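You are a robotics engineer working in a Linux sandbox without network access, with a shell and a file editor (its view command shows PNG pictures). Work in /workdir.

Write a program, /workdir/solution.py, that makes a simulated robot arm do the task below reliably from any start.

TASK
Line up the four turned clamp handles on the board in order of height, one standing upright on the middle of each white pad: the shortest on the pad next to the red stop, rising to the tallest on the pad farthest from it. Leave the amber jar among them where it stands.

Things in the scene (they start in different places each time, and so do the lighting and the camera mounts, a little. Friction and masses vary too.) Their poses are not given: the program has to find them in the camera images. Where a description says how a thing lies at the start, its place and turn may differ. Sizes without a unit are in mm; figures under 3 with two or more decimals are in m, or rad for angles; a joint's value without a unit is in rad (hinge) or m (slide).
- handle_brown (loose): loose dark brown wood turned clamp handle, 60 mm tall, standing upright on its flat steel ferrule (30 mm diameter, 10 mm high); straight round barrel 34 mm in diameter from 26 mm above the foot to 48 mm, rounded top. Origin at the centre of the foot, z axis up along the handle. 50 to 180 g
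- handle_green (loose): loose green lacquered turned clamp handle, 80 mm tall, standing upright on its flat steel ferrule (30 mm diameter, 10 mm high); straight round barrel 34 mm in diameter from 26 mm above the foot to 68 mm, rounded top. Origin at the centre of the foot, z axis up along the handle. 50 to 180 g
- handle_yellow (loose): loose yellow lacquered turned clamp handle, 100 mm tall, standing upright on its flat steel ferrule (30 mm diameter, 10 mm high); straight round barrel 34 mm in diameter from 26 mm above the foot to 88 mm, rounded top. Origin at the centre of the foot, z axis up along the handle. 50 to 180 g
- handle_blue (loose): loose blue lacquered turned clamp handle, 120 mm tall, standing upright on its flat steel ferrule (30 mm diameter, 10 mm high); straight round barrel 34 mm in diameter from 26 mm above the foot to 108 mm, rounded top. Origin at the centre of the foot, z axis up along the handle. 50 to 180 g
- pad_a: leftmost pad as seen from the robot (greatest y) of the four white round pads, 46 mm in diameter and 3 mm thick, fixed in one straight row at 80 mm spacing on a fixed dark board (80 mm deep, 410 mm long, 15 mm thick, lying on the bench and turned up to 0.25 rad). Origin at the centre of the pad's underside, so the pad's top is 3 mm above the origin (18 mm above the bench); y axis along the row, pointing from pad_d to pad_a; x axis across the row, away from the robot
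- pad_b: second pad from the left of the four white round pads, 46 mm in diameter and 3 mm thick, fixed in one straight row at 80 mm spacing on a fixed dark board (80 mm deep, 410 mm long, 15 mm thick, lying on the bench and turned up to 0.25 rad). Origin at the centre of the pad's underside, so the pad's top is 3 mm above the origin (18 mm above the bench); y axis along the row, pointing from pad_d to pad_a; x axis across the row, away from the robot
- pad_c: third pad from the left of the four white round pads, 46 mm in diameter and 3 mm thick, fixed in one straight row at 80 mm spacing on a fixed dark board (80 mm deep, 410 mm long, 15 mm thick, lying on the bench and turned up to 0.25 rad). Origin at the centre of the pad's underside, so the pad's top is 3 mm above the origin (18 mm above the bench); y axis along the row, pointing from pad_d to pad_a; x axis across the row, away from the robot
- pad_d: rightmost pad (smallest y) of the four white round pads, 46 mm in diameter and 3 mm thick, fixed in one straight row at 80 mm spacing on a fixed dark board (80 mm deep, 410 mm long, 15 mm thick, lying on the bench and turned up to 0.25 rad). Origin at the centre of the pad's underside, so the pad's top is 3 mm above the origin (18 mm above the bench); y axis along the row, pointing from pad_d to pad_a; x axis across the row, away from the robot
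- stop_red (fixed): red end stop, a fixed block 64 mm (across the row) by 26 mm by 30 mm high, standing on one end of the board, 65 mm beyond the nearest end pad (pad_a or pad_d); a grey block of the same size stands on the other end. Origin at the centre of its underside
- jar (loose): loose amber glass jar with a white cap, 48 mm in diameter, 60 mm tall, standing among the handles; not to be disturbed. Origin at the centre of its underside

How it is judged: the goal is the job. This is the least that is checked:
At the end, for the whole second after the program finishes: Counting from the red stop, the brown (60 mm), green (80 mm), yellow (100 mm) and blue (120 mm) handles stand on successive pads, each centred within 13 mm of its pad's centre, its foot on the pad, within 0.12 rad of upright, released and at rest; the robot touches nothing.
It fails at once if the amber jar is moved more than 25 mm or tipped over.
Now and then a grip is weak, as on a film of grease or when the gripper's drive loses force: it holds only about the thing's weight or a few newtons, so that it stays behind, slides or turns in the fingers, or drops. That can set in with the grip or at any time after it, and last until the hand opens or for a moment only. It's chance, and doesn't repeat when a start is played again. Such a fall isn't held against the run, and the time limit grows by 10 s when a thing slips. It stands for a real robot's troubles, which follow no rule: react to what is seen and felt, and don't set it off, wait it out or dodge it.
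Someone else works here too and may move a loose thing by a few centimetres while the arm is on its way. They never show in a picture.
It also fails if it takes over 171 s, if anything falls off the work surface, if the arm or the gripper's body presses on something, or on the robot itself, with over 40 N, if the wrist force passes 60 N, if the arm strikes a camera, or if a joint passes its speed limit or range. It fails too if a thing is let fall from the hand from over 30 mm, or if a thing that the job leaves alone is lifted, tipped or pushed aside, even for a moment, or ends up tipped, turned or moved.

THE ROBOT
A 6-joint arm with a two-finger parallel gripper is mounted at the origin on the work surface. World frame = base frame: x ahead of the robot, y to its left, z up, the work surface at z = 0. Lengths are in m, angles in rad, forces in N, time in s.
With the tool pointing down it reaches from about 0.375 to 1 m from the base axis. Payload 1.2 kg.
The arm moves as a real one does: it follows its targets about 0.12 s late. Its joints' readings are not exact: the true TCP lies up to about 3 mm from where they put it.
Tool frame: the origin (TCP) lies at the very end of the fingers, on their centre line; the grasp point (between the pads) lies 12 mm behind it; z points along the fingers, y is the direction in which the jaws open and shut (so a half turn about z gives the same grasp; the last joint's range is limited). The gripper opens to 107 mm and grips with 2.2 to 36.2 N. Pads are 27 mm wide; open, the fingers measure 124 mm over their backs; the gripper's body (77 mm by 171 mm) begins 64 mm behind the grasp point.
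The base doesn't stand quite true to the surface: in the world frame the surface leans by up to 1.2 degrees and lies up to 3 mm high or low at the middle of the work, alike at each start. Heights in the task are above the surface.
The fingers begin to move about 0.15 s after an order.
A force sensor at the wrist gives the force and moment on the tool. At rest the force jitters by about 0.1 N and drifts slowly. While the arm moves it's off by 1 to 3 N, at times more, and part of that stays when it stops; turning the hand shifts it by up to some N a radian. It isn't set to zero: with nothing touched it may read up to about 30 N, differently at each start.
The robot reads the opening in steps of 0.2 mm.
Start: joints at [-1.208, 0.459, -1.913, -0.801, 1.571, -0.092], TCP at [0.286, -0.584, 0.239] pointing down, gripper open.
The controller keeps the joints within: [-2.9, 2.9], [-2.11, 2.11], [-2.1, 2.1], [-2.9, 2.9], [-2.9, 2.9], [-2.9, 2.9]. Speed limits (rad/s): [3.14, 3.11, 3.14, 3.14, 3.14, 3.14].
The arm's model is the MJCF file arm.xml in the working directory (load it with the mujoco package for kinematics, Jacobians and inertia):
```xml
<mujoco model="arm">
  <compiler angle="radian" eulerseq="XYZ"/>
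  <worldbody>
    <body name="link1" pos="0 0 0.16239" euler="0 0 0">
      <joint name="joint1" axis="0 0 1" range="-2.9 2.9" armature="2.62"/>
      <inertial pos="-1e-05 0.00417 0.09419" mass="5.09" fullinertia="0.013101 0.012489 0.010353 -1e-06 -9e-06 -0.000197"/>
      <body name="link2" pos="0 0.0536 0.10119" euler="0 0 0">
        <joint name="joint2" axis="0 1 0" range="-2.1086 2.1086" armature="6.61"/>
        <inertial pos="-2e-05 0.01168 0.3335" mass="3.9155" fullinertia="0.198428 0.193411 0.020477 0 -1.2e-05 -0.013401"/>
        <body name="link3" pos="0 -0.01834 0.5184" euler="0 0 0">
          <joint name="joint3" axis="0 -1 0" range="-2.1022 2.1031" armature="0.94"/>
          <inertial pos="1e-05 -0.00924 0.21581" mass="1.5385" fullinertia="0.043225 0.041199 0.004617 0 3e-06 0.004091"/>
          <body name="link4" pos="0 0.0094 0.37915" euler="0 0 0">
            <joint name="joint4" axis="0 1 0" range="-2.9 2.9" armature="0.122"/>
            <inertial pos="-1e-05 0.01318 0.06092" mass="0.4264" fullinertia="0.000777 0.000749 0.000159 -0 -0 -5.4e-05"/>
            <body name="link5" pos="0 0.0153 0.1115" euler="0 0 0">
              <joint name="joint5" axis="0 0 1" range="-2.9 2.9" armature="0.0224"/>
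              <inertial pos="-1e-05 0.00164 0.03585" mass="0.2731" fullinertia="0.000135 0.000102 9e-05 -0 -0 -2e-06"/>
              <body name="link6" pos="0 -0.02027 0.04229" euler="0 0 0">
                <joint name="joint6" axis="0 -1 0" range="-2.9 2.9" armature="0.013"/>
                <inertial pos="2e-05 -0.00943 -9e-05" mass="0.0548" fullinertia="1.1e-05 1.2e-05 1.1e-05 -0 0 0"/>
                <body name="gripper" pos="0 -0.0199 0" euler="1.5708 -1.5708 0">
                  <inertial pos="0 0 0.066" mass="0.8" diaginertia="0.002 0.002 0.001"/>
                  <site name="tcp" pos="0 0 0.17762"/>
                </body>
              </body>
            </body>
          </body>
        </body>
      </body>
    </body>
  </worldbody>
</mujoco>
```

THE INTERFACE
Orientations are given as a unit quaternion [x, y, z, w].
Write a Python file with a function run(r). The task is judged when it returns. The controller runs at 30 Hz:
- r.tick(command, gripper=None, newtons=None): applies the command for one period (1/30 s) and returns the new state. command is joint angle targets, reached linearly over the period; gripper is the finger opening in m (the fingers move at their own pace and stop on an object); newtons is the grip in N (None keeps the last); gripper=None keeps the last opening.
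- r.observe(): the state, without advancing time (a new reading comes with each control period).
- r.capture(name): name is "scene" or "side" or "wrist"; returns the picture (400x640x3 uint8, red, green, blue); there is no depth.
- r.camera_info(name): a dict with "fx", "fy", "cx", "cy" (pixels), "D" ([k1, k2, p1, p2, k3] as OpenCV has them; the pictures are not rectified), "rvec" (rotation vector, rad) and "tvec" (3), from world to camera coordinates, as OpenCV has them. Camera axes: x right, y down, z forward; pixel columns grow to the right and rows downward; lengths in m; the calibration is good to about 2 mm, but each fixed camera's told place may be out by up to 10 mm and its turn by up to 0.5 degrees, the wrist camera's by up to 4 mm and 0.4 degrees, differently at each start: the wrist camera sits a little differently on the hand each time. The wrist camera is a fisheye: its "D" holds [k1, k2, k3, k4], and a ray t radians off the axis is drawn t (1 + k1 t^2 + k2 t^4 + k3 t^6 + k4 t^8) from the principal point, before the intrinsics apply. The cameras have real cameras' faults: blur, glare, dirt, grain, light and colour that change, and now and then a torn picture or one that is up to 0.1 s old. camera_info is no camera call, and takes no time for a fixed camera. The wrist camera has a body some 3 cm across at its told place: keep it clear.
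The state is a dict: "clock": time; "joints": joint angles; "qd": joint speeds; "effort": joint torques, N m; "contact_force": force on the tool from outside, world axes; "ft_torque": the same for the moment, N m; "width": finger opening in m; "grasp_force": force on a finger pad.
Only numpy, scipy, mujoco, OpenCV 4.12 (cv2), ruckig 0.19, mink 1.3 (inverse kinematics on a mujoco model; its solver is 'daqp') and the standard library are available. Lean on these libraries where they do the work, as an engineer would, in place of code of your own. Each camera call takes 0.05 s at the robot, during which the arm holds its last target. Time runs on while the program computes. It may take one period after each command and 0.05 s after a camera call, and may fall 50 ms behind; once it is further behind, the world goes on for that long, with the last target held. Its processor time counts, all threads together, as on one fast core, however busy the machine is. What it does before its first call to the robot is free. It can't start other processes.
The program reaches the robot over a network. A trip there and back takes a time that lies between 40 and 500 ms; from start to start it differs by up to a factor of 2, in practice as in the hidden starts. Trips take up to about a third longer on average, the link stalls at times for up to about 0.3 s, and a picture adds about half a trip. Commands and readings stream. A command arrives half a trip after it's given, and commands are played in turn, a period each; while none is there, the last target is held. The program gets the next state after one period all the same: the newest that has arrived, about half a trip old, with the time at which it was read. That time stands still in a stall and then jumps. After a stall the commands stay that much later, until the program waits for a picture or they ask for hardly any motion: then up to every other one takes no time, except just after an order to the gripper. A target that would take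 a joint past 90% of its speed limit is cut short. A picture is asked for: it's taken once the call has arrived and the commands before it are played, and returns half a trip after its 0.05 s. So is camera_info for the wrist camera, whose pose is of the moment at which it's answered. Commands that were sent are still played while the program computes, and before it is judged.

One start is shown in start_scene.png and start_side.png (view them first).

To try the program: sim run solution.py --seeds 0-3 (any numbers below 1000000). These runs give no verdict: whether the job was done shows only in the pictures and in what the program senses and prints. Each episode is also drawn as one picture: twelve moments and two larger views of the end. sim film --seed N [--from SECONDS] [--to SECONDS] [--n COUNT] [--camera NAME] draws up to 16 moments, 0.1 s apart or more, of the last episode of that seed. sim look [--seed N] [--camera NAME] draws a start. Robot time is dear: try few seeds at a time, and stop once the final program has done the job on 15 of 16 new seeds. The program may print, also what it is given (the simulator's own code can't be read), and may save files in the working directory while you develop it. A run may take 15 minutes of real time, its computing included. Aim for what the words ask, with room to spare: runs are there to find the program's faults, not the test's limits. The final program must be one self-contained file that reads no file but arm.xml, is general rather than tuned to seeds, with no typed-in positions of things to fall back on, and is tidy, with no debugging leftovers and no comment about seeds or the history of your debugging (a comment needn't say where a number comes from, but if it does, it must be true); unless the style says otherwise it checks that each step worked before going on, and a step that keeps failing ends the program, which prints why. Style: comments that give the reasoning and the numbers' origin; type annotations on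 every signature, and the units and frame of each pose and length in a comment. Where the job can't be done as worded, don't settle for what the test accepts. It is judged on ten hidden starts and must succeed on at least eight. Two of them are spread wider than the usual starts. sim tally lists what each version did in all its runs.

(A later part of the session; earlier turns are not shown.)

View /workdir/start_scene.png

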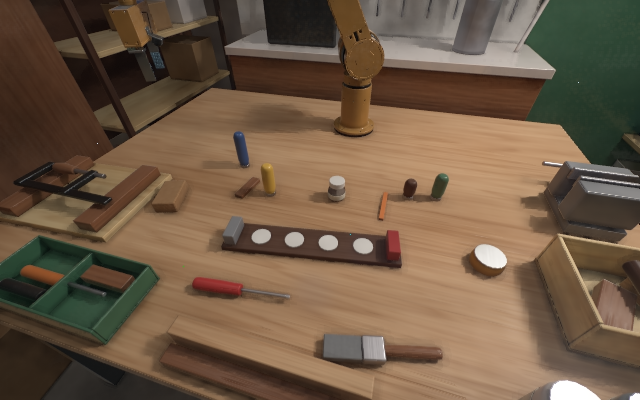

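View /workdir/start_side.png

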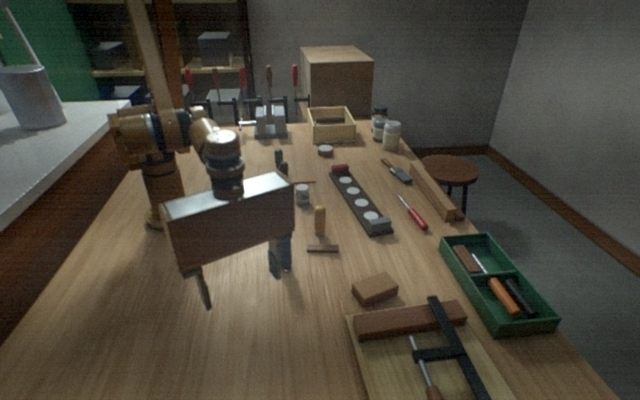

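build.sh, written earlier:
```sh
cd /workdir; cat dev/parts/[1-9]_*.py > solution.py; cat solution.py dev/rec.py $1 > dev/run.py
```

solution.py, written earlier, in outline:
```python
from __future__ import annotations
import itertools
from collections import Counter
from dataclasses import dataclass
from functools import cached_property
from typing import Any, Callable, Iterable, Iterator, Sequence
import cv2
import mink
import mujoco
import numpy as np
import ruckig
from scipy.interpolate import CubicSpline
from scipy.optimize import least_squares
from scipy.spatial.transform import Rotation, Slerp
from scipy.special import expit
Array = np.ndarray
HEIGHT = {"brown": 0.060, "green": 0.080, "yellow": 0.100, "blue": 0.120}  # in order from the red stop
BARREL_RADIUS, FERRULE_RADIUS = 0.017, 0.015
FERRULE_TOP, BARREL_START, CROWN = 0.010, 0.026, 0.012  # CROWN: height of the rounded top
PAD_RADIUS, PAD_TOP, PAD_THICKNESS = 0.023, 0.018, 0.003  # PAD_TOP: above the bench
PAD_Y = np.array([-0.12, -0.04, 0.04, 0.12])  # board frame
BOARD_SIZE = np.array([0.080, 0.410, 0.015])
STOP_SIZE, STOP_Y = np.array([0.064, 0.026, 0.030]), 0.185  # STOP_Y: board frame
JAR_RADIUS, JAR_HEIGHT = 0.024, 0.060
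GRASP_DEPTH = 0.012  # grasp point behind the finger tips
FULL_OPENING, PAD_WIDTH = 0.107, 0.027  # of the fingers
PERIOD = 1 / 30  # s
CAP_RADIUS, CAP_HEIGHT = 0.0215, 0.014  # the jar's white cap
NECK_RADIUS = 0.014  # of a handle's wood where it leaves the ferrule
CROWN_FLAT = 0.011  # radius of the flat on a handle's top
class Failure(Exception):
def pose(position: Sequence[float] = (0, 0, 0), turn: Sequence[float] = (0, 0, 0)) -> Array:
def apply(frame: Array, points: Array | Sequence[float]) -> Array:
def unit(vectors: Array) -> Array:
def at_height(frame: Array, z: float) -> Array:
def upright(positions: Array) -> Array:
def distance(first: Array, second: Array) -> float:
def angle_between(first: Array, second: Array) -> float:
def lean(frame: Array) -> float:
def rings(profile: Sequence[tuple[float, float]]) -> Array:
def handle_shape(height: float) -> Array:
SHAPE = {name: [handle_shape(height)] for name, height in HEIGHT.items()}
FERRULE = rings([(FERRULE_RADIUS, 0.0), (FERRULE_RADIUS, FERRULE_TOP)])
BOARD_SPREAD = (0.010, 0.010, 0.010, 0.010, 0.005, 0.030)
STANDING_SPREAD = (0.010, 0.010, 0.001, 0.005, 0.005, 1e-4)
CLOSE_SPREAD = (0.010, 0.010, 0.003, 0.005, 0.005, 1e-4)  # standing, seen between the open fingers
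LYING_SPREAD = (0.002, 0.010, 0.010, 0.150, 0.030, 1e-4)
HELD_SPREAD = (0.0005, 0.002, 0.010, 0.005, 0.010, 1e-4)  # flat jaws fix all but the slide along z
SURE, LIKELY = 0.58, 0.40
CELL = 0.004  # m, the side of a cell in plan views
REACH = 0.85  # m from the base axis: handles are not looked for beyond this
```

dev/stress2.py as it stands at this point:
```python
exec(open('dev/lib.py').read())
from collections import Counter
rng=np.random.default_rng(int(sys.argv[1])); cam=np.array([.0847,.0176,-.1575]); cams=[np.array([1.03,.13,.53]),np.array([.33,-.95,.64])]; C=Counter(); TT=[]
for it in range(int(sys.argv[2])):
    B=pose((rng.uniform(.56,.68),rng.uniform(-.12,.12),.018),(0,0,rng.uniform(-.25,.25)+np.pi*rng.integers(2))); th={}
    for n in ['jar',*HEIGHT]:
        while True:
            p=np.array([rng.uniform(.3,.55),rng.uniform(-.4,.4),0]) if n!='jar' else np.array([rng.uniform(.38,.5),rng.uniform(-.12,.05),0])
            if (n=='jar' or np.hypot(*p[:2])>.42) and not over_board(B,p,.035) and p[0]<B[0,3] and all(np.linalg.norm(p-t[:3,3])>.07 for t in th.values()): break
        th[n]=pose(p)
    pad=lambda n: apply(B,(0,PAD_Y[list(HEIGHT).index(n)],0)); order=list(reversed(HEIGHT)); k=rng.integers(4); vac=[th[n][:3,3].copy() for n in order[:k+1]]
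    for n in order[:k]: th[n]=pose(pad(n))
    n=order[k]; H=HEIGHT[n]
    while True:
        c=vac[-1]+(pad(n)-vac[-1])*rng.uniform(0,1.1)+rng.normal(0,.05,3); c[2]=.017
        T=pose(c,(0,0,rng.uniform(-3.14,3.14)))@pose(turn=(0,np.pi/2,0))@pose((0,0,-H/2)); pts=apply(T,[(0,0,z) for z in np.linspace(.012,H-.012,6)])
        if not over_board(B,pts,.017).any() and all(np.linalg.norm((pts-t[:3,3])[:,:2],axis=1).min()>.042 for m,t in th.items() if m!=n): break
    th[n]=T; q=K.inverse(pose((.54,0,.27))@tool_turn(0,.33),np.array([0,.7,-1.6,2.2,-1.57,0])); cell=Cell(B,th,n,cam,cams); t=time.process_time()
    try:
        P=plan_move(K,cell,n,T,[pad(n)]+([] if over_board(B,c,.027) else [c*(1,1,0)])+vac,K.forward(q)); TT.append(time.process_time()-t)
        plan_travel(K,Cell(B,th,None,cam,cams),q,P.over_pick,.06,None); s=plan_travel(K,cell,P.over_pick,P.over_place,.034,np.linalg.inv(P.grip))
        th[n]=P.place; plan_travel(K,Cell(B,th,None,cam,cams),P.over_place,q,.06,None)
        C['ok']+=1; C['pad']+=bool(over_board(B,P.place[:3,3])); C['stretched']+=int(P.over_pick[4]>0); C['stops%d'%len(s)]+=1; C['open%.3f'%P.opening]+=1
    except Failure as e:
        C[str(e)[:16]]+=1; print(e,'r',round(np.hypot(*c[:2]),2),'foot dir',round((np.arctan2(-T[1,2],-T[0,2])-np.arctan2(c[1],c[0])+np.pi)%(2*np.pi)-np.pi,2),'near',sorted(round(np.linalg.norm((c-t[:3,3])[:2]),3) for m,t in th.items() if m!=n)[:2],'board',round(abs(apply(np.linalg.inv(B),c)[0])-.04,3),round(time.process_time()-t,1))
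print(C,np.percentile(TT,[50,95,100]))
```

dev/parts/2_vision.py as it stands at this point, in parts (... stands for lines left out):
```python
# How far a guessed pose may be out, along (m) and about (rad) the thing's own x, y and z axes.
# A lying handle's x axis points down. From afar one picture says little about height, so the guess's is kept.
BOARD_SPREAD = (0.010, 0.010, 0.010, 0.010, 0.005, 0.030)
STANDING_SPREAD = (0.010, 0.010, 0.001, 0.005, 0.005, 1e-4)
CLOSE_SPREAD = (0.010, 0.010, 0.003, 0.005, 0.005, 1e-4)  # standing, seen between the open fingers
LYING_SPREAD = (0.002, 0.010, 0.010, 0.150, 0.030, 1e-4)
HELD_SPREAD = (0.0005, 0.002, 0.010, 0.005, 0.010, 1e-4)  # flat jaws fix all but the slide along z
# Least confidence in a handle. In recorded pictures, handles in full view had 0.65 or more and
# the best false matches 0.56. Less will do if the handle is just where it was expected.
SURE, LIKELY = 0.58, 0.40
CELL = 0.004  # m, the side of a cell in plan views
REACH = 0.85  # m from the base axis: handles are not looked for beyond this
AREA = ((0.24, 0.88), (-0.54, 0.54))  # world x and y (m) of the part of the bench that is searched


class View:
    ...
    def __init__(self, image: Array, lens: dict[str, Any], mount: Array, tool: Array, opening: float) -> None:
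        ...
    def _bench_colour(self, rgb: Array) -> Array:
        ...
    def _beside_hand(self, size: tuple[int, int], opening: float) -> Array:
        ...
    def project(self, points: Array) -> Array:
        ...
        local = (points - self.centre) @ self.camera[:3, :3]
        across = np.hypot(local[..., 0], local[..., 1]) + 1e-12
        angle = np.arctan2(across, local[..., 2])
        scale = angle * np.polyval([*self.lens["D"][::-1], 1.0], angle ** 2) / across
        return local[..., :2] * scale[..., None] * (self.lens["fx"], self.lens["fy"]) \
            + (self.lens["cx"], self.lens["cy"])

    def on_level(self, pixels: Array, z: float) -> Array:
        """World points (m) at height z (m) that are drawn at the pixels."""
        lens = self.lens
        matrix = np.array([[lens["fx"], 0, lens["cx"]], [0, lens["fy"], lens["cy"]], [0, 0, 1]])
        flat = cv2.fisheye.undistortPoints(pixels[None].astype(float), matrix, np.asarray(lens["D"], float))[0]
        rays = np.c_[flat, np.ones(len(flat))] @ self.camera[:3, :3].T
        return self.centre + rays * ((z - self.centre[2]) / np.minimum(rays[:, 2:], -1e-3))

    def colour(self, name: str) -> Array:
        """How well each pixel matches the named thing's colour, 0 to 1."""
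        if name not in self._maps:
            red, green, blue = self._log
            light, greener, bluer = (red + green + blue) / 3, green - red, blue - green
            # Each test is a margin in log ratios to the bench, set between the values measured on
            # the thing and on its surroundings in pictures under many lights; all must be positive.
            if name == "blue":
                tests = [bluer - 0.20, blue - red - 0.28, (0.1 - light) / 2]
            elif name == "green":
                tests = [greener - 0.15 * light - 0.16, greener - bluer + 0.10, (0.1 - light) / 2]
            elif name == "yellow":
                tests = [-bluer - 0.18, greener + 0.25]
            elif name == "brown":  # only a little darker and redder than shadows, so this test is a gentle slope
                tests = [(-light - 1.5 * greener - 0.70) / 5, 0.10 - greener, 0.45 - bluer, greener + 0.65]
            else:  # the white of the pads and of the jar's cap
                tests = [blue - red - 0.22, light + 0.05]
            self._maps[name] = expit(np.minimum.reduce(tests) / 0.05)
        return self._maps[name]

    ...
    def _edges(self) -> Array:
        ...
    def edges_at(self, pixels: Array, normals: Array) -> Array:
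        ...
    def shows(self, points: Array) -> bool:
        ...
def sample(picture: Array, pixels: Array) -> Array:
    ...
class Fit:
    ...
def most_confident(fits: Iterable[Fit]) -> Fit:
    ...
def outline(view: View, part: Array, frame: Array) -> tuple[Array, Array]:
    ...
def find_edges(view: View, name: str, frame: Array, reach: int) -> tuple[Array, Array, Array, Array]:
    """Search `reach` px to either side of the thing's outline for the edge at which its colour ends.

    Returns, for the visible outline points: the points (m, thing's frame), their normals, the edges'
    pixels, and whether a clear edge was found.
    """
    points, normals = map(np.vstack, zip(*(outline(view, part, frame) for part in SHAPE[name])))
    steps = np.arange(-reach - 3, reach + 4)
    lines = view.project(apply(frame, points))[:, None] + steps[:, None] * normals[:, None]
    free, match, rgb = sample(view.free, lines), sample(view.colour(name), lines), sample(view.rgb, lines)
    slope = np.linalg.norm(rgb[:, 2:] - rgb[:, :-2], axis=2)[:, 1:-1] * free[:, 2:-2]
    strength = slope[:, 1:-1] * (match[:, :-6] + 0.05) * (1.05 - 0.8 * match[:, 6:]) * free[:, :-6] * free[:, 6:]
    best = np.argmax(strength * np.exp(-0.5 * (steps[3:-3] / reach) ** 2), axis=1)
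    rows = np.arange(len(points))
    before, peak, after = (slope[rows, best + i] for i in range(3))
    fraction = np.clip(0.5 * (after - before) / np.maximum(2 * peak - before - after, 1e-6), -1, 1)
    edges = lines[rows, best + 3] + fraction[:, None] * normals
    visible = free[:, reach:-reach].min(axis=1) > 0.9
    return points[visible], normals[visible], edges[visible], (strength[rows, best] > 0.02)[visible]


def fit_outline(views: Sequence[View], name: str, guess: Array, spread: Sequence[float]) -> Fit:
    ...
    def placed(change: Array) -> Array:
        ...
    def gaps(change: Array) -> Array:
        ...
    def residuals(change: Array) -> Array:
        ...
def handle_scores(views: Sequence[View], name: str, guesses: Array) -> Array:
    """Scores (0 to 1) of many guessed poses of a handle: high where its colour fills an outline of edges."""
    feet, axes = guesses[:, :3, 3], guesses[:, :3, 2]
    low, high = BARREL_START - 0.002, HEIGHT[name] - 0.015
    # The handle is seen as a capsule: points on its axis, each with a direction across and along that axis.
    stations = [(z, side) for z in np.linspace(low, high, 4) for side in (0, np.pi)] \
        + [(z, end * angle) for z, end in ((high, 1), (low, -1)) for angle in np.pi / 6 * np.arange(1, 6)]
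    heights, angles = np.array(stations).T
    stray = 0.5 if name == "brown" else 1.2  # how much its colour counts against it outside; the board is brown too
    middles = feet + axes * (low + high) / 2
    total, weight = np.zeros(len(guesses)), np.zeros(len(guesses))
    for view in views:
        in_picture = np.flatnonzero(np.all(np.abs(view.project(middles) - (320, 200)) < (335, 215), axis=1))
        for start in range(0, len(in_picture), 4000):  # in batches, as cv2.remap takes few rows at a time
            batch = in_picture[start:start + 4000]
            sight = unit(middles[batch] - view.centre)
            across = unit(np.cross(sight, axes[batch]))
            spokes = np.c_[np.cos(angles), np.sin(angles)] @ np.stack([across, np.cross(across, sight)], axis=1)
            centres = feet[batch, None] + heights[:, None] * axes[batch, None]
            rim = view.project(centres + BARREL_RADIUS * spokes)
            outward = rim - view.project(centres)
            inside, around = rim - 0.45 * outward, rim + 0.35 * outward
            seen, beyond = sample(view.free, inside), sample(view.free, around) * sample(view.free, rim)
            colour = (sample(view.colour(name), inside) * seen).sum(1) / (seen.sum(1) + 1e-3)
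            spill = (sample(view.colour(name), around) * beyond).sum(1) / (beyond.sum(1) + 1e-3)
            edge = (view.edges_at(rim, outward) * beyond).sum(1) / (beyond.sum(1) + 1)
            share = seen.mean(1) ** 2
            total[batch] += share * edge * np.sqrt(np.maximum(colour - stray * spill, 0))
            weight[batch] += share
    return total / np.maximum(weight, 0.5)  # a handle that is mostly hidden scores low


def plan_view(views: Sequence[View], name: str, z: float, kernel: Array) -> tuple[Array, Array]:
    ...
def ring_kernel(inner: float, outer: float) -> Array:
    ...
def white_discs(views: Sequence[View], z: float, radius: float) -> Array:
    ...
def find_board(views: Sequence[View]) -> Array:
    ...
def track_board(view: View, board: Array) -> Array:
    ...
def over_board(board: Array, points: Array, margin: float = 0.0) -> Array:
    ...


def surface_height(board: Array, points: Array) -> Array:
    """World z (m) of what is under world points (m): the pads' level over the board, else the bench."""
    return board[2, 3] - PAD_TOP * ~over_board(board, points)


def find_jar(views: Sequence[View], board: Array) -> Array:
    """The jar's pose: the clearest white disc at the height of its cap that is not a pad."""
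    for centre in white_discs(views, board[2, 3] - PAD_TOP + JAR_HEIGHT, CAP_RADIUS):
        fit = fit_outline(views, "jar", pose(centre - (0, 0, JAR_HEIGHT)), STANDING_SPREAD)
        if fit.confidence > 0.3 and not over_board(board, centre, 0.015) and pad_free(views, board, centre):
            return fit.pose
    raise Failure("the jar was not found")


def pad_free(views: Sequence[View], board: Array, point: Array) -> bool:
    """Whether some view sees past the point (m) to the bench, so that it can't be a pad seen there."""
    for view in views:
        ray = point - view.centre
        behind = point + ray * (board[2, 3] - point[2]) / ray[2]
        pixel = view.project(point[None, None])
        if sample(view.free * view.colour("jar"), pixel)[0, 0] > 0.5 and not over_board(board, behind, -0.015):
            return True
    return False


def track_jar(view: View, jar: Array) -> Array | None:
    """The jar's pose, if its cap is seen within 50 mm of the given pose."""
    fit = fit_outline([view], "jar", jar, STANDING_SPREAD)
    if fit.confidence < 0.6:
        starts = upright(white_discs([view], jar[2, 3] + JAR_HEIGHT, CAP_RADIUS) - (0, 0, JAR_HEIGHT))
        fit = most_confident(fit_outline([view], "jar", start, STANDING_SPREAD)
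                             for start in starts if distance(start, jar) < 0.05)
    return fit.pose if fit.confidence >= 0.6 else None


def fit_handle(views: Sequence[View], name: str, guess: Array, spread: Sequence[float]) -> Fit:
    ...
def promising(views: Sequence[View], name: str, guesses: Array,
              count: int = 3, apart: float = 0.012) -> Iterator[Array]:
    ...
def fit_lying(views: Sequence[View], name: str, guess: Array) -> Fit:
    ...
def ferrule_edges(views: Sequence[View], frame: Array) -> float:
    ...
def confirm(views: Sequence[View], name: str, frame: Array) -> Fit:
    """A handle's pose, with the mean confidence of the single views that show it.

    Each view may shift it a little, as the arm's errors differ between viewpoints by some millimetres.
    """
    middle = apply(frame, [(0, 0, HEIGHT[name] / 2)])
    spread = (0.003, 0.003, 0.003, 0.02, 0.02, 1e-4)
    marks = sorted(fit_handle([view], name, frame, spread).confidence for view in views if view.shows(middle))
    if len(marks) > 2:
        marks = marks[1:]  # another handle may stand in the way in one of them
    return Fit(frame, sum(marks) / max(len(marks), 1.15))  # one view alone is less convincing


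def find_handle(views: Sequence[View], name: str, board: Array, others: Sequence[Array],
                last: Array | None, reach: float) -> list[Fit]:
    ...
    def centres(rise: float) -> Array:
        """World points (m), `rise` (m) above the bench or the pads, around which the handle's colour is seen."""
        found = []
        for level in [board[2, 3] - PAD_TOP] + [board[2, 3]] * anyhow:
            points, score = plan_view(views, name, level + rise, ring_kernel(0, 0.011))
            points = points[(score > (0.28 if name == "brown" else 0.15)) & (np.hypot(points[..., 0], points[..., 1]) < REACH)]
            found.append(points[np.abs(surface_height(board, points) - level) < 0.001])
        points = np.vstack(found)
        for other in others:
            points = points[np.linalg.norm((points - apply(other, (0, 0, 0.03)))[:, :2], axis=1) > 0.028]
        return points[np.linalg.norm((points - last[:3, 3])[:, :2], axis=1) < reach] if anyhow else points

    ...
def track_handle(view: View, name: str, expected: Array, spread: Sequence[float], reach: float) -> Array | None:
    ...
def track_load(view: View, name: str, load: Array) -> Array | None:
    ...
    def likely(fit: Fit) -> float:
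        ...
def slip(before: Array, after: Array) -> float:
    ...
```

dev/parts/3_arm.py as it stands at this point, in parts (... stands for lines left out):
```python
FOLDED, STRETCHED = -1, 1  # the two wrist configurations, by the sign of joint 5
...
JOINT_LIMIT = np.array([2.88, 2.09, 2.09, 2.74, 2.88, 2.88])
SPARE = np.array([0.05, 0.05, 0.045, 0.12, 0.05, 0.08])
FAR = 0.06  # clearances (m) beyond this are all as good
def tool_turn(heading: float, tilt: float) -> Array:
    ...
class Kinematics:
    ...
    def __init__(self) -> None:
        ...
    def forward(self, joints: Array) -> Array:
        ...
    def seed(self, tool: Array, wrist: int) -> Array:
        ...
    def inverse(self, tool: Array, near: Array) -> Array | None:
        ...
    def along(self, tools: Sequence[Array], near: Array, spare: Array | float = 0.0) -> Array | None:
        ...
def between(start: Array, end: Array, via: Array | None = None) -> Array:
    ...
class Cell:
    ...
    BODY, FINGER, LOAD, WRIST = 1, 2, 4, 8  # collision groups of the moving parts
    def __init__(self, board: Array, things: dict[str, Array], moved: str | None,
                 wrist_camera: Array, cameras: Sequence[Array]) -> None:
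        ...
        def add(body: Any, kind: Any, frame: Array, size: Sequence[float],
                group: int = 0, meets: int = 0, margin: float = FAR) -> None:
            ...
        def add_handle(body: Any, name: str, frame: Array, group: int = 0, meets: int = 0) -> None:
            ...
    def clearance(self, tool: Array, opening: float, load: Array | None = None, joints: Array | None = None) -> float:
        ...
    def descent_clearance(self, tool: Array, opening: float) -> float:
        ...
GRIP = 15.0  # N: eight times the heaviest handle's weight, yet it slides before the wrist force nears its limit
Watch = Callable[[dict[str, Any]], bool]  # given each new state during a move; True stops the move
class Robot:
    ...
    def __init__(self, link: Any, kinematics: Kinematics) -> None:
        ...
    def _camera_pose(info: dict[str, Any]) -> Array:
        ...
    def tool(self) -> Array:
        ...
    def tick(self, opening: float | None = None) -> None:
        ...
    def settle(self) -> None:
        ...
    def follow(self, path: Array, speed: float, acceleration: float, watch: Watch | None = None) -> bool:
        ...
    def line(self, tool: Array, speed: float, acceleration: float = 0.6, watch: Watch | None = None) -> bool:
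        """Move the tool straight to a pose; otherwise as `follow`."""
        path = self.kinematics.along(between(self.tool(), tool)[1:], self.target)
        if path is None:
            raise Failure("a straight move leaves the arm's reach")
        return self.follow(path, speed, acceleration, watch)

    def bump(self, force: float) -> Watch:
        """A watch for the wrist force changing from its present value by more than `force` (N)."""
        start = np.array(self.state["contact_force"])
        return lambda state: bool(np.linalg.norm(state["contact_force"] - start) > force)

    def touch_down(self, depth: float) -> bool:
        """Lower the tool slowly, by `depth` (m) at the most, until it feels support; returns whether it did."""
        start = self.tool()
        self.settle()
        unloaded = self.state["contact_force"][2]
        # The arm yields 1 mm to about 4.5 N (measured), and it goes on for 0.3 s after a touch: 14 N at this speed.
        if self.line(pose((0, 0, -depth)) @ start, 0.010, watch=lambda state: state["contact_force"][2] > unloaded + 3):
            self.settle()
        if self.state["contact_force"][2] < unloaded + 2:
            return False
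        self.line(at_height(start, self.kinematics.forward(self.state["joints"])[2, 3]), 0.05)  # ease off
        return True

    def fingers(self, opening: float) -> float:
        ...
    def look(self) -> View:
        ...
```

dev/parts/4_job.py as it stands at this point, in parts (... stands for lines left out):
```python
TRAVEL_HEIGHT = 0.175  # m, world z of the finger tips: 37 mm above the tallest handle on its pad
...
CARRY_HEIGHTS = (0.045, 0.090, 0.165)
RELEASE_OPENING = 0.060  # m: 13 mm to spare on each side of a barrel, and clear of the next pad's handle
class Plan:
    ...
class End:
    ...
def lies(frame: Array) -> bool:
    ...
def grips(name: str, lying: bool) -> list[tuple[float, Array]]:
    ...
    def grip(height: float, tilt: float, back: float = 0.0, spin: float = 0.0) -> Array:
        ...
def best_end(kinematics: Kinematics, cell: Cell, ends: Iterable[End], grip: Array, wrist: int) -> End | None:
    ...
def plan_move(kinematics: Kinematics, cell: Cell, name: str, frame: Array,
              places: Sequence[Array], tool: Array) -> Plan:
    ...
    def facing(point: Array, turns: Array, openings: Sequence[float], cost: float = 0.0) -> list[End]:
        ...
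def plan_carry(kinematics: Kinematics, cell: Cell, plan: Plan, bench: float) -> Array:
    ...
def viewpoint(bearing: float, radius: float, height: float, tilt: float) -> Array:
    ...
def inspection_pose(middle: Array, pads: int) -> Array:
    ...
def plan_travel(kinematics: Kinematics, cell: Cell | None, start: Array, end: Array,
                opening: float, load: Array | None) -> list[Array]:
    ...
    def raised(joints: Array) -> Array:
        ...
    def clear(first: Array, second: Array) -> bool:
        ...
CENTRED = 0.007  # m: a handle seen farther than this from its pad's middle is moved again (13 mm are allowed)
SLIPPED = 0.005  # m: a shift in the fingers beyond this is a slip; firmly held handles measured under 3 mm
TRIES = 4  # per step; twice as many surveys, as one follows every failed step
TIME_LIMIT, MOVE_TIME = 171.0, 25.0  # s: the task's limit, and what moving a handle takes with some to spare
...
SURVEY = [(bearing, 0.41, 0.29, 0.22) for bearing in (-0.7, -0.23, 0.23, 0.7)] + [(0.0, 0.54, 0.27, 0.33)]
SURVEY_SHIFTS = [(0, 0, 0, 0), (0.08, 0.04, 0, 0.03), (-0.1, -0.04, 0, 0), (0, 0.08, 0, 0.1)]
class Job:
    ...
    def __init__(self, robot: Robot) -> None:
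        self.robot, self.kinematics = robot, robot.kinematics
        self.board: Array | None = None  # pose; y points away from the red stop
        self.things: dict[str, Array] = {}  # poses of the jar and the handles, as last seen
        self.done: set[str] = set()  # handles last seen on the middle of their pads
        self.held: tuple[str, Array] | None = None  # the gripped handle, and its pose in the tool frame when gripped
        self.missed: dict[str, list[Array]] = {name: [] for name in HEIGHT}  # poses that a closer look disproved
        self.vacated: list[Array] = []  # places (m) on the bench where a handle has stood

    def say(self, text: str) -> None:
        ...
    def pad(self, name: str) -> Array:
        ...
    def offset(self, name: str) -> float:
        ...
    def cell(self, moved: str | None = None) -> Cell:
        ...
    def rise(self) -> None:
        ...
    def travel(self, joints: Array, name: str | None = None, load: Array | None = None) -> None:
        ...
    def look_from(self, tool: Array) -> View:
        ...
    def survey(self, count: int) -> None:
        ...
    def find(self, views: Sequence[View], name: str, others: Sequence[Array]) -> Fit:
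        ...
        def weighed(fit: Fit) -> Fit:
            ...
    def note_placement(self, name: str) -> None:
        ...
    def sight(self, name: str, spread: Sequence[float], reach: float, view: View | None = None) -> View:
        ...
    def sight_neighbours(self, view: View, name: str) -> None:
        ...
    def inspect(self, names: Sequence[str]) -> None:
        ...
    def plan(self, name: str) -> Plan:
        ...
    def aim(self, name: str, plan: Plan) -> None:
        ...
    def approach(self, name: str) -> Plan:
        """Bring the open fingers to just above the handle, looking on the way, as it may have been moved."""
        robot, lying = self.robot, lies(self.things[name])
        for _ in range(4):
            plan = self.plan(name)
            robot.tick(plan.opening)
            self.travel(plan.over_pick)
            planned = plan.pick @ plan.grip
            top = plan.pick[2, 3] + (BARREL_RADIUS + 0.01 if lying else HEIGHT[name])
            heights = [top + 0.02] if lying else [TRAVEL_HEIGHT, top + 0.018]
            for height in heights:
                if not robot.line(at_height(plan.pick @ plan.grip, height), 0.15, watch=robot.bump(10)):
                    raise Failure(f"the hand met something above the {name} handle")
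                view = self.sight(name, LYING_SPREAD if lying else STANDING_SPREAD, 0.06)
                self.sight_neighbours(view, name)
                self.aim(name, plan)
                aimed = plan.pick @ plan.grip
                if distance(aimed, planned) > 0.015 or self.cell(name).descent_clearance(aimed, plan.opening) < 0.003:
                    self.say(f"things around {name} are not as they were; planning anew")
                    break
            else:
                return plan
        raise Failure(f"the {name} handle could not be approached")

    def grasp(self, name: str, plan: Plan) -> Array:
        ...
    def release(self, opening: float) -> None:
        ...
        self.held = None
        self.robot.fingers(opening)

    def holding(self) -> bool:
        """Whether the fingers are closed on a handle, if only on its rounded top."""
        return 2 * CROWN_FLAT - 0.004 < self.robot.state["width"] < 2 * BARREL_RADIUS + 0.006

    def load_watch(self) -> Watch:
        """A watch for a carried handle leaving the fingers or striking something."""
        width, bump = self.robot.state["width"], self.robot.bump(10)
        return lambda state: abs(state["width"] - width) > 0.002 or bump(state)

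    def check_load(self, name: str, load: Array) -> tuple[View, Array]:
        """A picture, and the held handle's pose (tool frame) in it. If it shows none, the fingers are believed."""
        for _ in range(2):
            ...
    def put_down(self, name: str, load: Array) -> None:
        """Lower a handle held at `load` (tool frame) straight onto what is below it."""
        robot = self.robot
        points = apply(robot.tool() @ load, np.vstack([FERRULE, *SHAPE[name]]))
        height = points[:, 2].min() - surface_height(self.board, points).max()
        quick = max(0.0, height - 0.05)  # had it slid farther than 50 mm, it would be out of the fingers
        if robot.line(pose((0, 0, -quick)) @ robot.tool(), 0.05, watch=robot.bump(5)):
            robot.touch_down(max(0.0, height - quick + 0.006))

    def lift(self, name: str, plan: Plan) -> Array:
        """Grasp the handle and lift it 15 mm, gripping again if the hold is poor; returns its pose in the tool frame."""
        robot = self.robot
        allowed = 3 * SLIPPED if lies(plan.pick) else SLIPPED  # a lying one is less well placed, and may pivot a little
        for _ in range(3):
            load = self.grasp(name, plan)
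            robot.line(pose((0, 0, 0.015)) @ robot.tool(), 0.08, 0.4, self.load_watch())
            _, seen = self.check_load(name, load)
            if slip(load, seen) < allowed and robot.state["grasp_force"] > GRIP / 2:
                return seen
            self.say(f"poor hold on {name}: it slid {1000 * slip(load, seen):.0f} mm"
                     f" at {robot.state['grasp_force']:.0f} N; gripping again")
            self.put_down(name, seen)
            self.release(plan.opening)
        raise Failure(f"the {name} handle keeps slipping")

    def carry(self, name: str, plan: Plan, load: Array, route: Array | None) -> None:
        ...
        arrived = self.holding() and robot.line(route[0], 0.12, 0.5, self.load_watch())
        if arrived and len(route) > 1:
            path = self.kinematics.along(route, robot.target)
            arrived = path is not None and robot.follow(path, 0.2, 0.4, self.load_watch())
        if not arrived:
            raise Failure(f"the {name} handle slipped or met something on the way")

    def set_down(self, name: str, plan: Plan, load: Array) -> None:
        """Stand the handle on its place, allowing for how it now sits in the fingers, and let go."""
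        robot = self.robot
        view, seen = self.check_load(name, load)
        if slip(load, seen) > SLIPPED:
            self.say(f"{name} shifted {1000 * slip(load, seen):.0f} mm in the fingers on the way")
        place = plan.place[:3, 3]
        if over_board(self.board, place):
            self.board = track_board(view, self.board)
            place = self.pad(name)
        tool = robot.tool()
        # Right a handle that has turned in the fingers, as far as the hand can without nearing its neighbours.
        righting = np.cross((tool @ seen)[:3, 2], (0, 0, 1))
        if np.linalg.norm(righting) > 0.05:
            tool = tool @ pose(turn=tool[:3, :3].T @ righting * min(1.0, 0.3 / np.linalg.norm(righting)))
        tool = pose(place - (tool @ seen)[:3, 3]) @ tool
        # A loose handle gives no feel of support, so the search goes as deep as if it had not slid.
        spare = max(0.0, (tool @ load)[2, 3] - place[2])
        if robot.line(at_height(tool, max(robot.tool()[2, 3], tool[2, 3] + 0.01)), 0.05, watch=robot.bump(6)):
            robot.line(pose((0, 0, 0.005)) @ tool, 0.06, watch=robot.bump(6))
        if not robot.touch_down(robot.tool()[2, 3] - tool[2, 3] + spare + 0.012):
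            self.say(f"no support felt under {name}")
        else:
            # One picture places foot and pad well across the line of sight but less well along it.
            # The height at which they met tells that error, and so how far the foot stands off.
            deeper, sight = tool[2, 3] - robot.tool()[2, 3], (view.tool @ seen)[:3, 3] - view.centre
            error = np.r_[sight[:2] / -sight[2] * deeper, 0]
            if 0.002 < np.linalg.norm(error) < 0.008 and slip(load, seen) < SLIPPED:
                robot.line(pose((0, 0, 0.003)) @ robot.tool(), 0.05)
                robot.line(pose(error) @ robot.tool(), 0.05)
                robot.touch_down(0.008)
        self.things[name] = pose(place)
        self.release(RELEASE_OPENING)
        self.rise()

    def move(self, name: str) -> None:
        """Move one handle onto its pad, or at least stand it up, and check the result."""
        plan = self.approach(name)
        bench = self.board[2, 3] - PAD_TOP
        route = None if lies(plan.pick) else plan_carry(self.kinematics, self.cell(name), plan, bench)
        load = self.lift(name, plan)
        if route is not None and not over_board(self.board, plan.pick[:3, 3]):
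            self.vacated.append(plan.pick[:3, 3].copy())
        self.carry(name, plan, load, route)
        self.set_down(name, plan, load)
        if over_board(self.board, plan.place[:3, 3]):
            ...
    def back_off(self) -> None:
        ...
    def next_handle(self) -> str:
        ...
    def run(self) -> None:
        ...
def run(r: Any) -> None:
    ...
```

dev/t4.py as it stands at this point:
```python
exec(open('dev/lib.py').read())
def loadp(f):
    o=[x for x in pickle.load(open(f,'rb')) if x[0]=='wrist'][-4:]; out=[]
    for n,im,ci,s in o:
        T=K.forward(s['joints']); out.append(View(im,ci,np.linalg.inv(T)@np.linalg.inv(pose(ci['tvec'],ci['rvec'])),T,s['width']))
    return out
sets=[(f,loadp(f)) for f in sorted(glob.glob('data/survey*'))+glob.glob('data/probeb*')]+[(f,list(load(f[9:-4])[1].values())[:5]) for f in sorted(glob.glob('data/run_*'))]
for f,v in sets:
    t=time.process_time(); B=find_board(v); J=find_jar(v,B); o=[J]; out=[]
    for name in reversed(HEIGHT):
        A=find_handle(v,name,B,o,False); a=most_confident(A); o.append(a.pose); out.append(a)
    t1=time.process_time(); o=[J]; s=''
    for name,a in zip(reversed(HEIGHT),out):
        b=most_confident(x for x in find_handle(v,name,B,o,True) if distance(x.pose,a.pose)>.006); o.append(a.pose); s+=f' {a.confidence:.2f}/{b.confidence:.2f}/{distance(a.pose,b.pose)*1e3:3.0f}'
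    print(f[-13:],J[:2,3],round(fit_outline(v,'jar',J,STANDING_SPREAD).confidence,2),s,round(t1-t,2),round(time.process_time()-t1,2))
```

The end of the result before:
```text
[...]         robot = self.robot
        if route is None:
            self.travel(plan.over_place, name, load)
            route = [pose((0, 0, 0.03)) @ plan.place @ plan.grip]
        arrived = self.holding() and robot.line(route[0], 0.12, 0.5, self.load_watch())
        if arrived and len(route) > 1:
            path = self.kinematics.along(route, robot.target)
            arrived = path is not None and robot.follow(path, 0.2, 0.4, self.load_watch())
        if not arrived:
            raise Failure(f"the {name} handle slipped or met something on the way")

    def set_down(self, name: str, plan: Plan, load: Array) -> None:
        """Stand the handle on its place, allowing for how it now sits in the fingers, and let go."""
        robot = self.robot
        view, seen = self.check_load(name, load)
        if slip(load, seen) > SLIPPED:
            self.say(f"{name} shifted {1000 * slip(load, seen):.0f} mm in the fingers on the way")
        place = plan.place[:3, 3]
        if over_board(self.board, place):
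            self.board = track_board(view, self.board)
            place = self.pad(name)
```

```bash
cd /workdir; python - <<'E'
s=open('dev/parts/1_head.py').read()
s=s.replace("from collections import Counter","from collections import Counter, deque")
open('dev/parts/1_head.py','w').write(s)
s=open('dev/parts/2_vision.py').read()
a=s.index("    def on_level("); b=s.index("    def colour(")
s=s[:a]+s[b:]
a=s.index("def find_jar("); b=s.index("def track_jar(")
s=s[:a]+'''def find_jar(views: Sequence[View], board: Array) -> Array:
    """The jar's pose: of the white discs at the height of its cap, the one that has the cap's outline."""
    def is_pad(centre: Array) -> bool:
        """Whether every view that shows white at this point (m) may be showing a pad behind it."""
        rays = [centre - view.centre for view in views
                if sample(view.free * view.colour("jar"), view.project(centre[None, None]))[0, 0] > 0.5]
        return all(over_board(board, centre + ray * (board[2, 3] - centre[2]) / ray[2], -0.015) for ray in rays)

    fits = []
    for centre in white_discs(views, board[2, 3] - PAD_TOP + JAR_HEIGHT, CAP_RADIUS):
        if not over_board(board, centre, 0.015) and not is_pad(centre):
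            frame = fit_outline(views, "jar", pose(centre - (0, 0, JAR_HEIGHT)), STANDING_SPREAD).pose
            marks = [fit_outline([view], "jar", frame, VIEW_SPREAD).confidence
                     for view in views if view.shows(centre[None])]
            fits.append(Fit(frame, sum(marks) / max(len(marks), 1.5)))
    best = most_confident(fits)
    if best.confidence < 0.5:
        raise Failure("the jar was not found")
    return best.pose


'''+s[b:]
s=s.replace('''    """A handle's pose, with the mean confidence of the single views that show it.

    Each view may shift it a little, as the arm's errors differ between viewpoints by some millimetres.
    """''','''    """A handle's pose, with the mean confidence of the single views that show it."""''')
s=s.replace("    spread = (0.003, 0.003, 0.003, 0.02, 0.02, 1e-4)\n","").replace("name, frame, spread).confidence for view in views if view.shows(middle)","name, frame, VIEW_SPREAD).confidence for view in views if view.shows(middle)")
s=s.replace("# Least confidence in","VIEW_SPREAD = (0.003, 0.003, 0.003, 0.020, 0.020, 1e-4)  # between views, as the arm's errors differ\n# Least confidence in")
s=s.replace('''# Least confidence in a handle. In recorded pictures, handles in full view had 0.65 or more and
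# the best false matches 0.56. Less will do if the handle is just where it was expected.''','''# Least confidence in a handle. In sample pictures, handles in full view mostly had over 0.65 and
# false matches near them under 0.57. Less will do if the handle is just where it was expected.''')
s=s.replace('''            points = points[(score > (0.28 if name == "brown" else 0.15)) & (np.hypot(points[..., 0], points[..., 1]) < REACH)]
''','''            points = points[score > (0.28 if name == "brown" else 0.15)]  # even bare wood is slightly brown
            points = points[np.hypot(points[:, 0], points[:, 1]) < REACH]
''')
s=s.replace("as cv2.remap takes few rows at a time","as cv2.remap takes under 32767 rows")
s=s.replace("        in_picture = np.flatnonzero(np.all(np.abs(view.project(middles) - (320, 200)) < (335, 215), axis=1))","        half = np.array(view.free.shape[::-1]) / 2\n        in_picture = np.flatnonzero(np.all(np.abs(view.project(middles) - half) < half + 15, axis=1))")
s=s.replace('''    slope = np.linalg.norm(rgb''','''    # A good edge is steep, has the thing's colour 3 px inside it and not 3 px outside, and is near the outline.
    slope = np.linalg.norm(rgb''').replace("    rows = np.arange(len(points))\n","    rows = np.arange(len(points))  # a parabola through the slope's peak places the edge within the pixel\n")
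open('dev/parts/2_vision.py','w').write(s)

s=open('dev/parts/3_arm.py').read()
a=s.index("    def bump("); b=s.index("    def touch_down(")
s=s[:a]+'''    def bump(self, force: float) -> Watch:
        """A watch for the wrist force changing by more than `force` (N) within 0.5 s; slower drift is ignored."""
        recent = deque([np.array(self.state["contact_force"])], maxlen=15)

        def watch(state: dict[str, Any]) -> bool:
            recent.append(np.array(state["contact_force"]))
            return bool(np.linalg.norm(recent[-1] - recent[0]) > force)
        return watch

'''+s[b:]
open('dev/parts/3_arm.py','w').write(s)

s=open('dev/parts/4_job.py').read()
s=s.replace('''    def load_watch(self) -> Watch:
        """A watch for a carried handle leaving the fingers or striking something."""
        width, bump = self.robot.state["width"], self.robot.bump(10)''','''    def load_watch(self, force: float = 10.0) -> Watch:
        """A watch for a held handle leaving the fingers, or striking something with over `force` (N)."""
        width, bump = self.robot.state["width"], self.robot.bump(force)''')
s=s.replace("@ robot.tool(), 0.05, watch=robot.bump(5)):","@ robot.tool(), LOWERING, watch=self.load_watch(5)):")
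s=s.replace("TRIES = 4 ","LOWERING = 0.035  # m/s with a load: should it drop and the fingers come down on it, they stop under 50 N\nTRIES = 4 ")
s=s.replace('''"""Grasp the handle and lift it 15 mm, gripping again if the hold is poor; returns its pose in the tool frame."""''','''"""Grasp the handle and lift it 15 mm, gripping anew if the hold is poor; returns its pose (tool frame)."""''')
a=s.index("    def set_down("); b=s.index("    def move(")
s=s[:a]+'''    def set_down(self, name: str, plan: Plan, load: Array) -> None:
        """Stand the handle on its place and let go. load: its pose in the tool frame when it was lifted."""
        robot = self.robot
        view, seen = self.check_load(name, load)
        slipped = slip(load, seen) > SLIPPED
        if slipped:
            self.say(f"{name} shifted {1000 * slip(load, seen):.0f} mm in the fingers on the way")
            self.held = name, seen
        place = plan.place[:3, 3]
        if over_board(self.board, place):  # pad and handle in one picture: the camera's and the arm's errors cancel
            self.board = track_board(view, self.board)
            place = self.pad(name)
        tool = robot.tool()
        # Right a handle that has turned in the fingers, by 0.3 rad at most so as not to near its neighbours.
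        righting = np.cross((tool @ seen)[:3, 2], (0, 0, 1))
        if np.linalg.norm(righting) > 0.05:
            tool = tool @ pose(turn=tool[:3, :3].T @ righting * min(1.0, 0.3 / np.linalg.norm(righting)))
        tool = pose(place - (tool @ seen)[:3, 3]) @ tool  # now the pose at which foot and pad should meet
        if robot.line(at_height(tool, max(robot.tool()[2, 3], tool[2, 3] + 0.01)), 0.05, watch=self.load_watch(6)):
            robot.line(pose((0, 0, 0.005)) @ tool, LOWERING, watch=self.load_watch(6))
        robot.settle()
        if not self.holding():
            raise Failure(f"the {name} handle slipped out of the fingers above its place")
        # A loose handle gives no feel of support, so the search goes as deep as if it had not slid, and 12 mm more.
        deepest = tool[2, 3] - max(0.0, (tool @ load)[2, 3] - place[2]) - 0.012
        if not robot.touch_down(robot.tool()[2, 3] - deepest):
            self.say(f"no support felt under {name}; the look that follows will tell")
        elif not slipped:
            # One picture places foot and pad well across the line of sight but less well along it.
            # The height at which they met tells that error, and so how far the foot stands off.
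            sight = (view.tool @ seen)[:3, 3] - view.centre
            error = np.r_[sight[:2] / -sight[2] * (tool[2, 3] - robot.tool()[2, 3]), 0]
            if 0.002 < np.linalg.norm(error) < 0.008:
                robot.line(pose((0, 0, 0.003)) @ robot.tool(), 0.05)
                robot.line(pose(error) @ robot.tool(), 0.05)
                robot.touch_down(0.008)
        self.things[name] = pose(place)
        self.release(RELEASE_OPENING)
        self.rise()

'''+s[b:]
s=s.replace("# the gripped handle, and its pose in the tool frame when gripped","# the gripped handle, and its pose in the tool frame")
s=s.replace('''                self.sight_neighbours(view, name)
                self.aim''','''                if lying and view.shows(apply(self.things[name], [(0, 0, 0), (0, 0, HEIGHT[name])])):
                    self.things[name] = fit_lying([view], name, self.things[name]).pose  # which end is the foot?
                self.sight_neighbours(view, name)
                self.aim''')
s=s.replace('''            heights = [top + 0.02] if lying''','''            # Look from above everything, then from just above the handle. A lying one is out of view from high up.
            heights = [top + 0.02] if lying''')
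open('dev/parts/4_job.py','w').write(s)
E
sh dev/build.sh; cat > dev/t13.py <<'E'
exec(open('dev/t4.py').read().split('for f,v in sets')[0])
import solution
mc=solution.most_confident
for f,v in sets:
    B=find_board(v)
    def spy(x):
        x=list(x); print(f[-13:],[(round(a.confidence,2),a.pose[:2,3].round(2).tolist()) for a in x]); return mc(x)
    solution.most_confident=spy; find_jar(v,B); solution.most_confident=mc
for tag,name,p,ts in [('901352103','green',(.55,.05,0),(62,63.6,65.1,66.7,68.6,73.3)),('901350815','blue',(.7,.1,0),(26.1,27.6,29.2,30.9,32.8,40.5))]:
    o,vs=load(tag); vv=[vs[min(vs,key=lambda x:abs(x-t))] for t in ts]; B=find_board(list(vs.values())[:5])
    T=mc(find_handle(vv[:5],name,B,[],pose(p),.2)).pose
    for V in (vv[:5],vv[5:]):
        if len(V)==1: T=track_handle(V[0],name,T,LYING_SPREAD,.06)
        for S in (T,T@pose((0,0,.01+HEIGHT[name]),(np.pi,0,0))):
            f=fit_handle(V,name,S,LYING_SPREAD); print(name,len(V),round(f.confidence,2),round(ferrule_edges(V,f.pose),2))
E
python dev/t13.py; python dev/stress2.py 2 70 | tail -1
```

```text
472239263.pkl [(0.87, [0.49, -0.01]), (0.55, [0.52, 0.39]), (0.53, [0.78, 0.12])]
521830543.pkl [(0.74, [0.4, -0.02]), (0.57, [0.55, 0.4])]
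616291725.pkl [(0.82, [0.48, 0.03]), (0.55, [0.55, 0.38])]
056639151.pkl [(0.92, [0.42, 0.02]), (0.18, [0.88, -0.09])]
758476611.pkl [(0.86, [0.45, -0.04])]
058706255.pkl [(0.79, [0.41, -0.01]), (0.6, [0.56, 0.41]), (0.52, [0.76, 0.13])]
201342471.pkl [(0.99, [0.46, -0.02]), (0.61, [0.58, 0.43])]
223164054.pkl [(0.88, [0.35, -0.12]), (0.42, [0.74, 0.17]), (0.56, [0.56, 0.41]), (0.35, [0.74, 0.12])]
223164259.pkl [(0.81, [0.44, -0.0])]
223175555.pkl [(0.75, [0.45, 0.04]), (0.52, [0.53, 0.42]), (0.48, [0.74, 0.19])]
223214767.pkl [(0.88, [0.46, 0.03]), (0.31, [0.89, 0.47]), (0.24, [0.83, 0.4]), (0.56, [0.57, 0.39])]
248421738.pkl [(0.87, [0.4, 0.03]), (0.52, [0.52, 0.37]), (0.46, [0.77, 0.13])]
248422791.pkl [(0.86, [0.54, 0.06]), (0.49, [0.78, 0.14])]
248446541.pkl [(0.91, [0.49, 0.03]), (0.3, [0.8, 0.5]), (0.34, [0.81, 0.38]), (0.36, [0.9, 0.47])]
248448295.pkl [(0.93, [0.4, -0.02]), (0.54, [0.56, 0.41]), (0.28, [0.85, 0.43])]
718058170.pkl [(0.8, [0.41, 0.0]), (0.51, [0.53, 0.41])]
839218146.pkl [(0.87, [0.44, -0.02]), (0.55, [0.52, 0.4])]
839218177.pkl [(0.86, [0.41, 0.02]), (0.52, [0.53, 0.36])]
839375052.pkl [(0.88, [0.48, 0.03]), (0.52, [0.52, 0.36]), (0.37, [0.74, 0.18]), (0.35, [0.74, 0.14])]
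839441769.pkl [(0.87, [0.42, -0.13]), (0.53, [0.53, 0.4])]
901350815.pkl [(0.88, [0.46, 0.03]), (0.3, [0.89, 0.47]), (0.25, [0.83, 0.4]), (0.56, [0.57, 0.39])]
901352103.pkl [(0.81, [0.44, -0.0])]
901352256.pkl [(0.88, [0.35, -0.12]), (0.42, [0.74, 0.17]), (0.56, [0.56, 0.41]), (0.35, [0.74, 0.12])]
901498787.pkl [(0.71, [0.43, 0.02]), (0.55, [0.55, 0.4])]
green 5 0.74 0.92
green 5 0.7 0.52
green 1 0.82 0.95
green 1 0.67 0.59
blue 5 0.72 0.92
blue 5 0.69 0.2
blue 1 0.83 0.92
blue 1 0.82 0.0
Counter({'ok': 63, 'pad': 63, 'open0.052': 53, 'stops1': 44, 'stretched': 20, 'stops2': 19, 'open0.043': 10, 'there is no room': 4, 'there is no clea': 3}) [0.1871 0.4111 0.5059]
```

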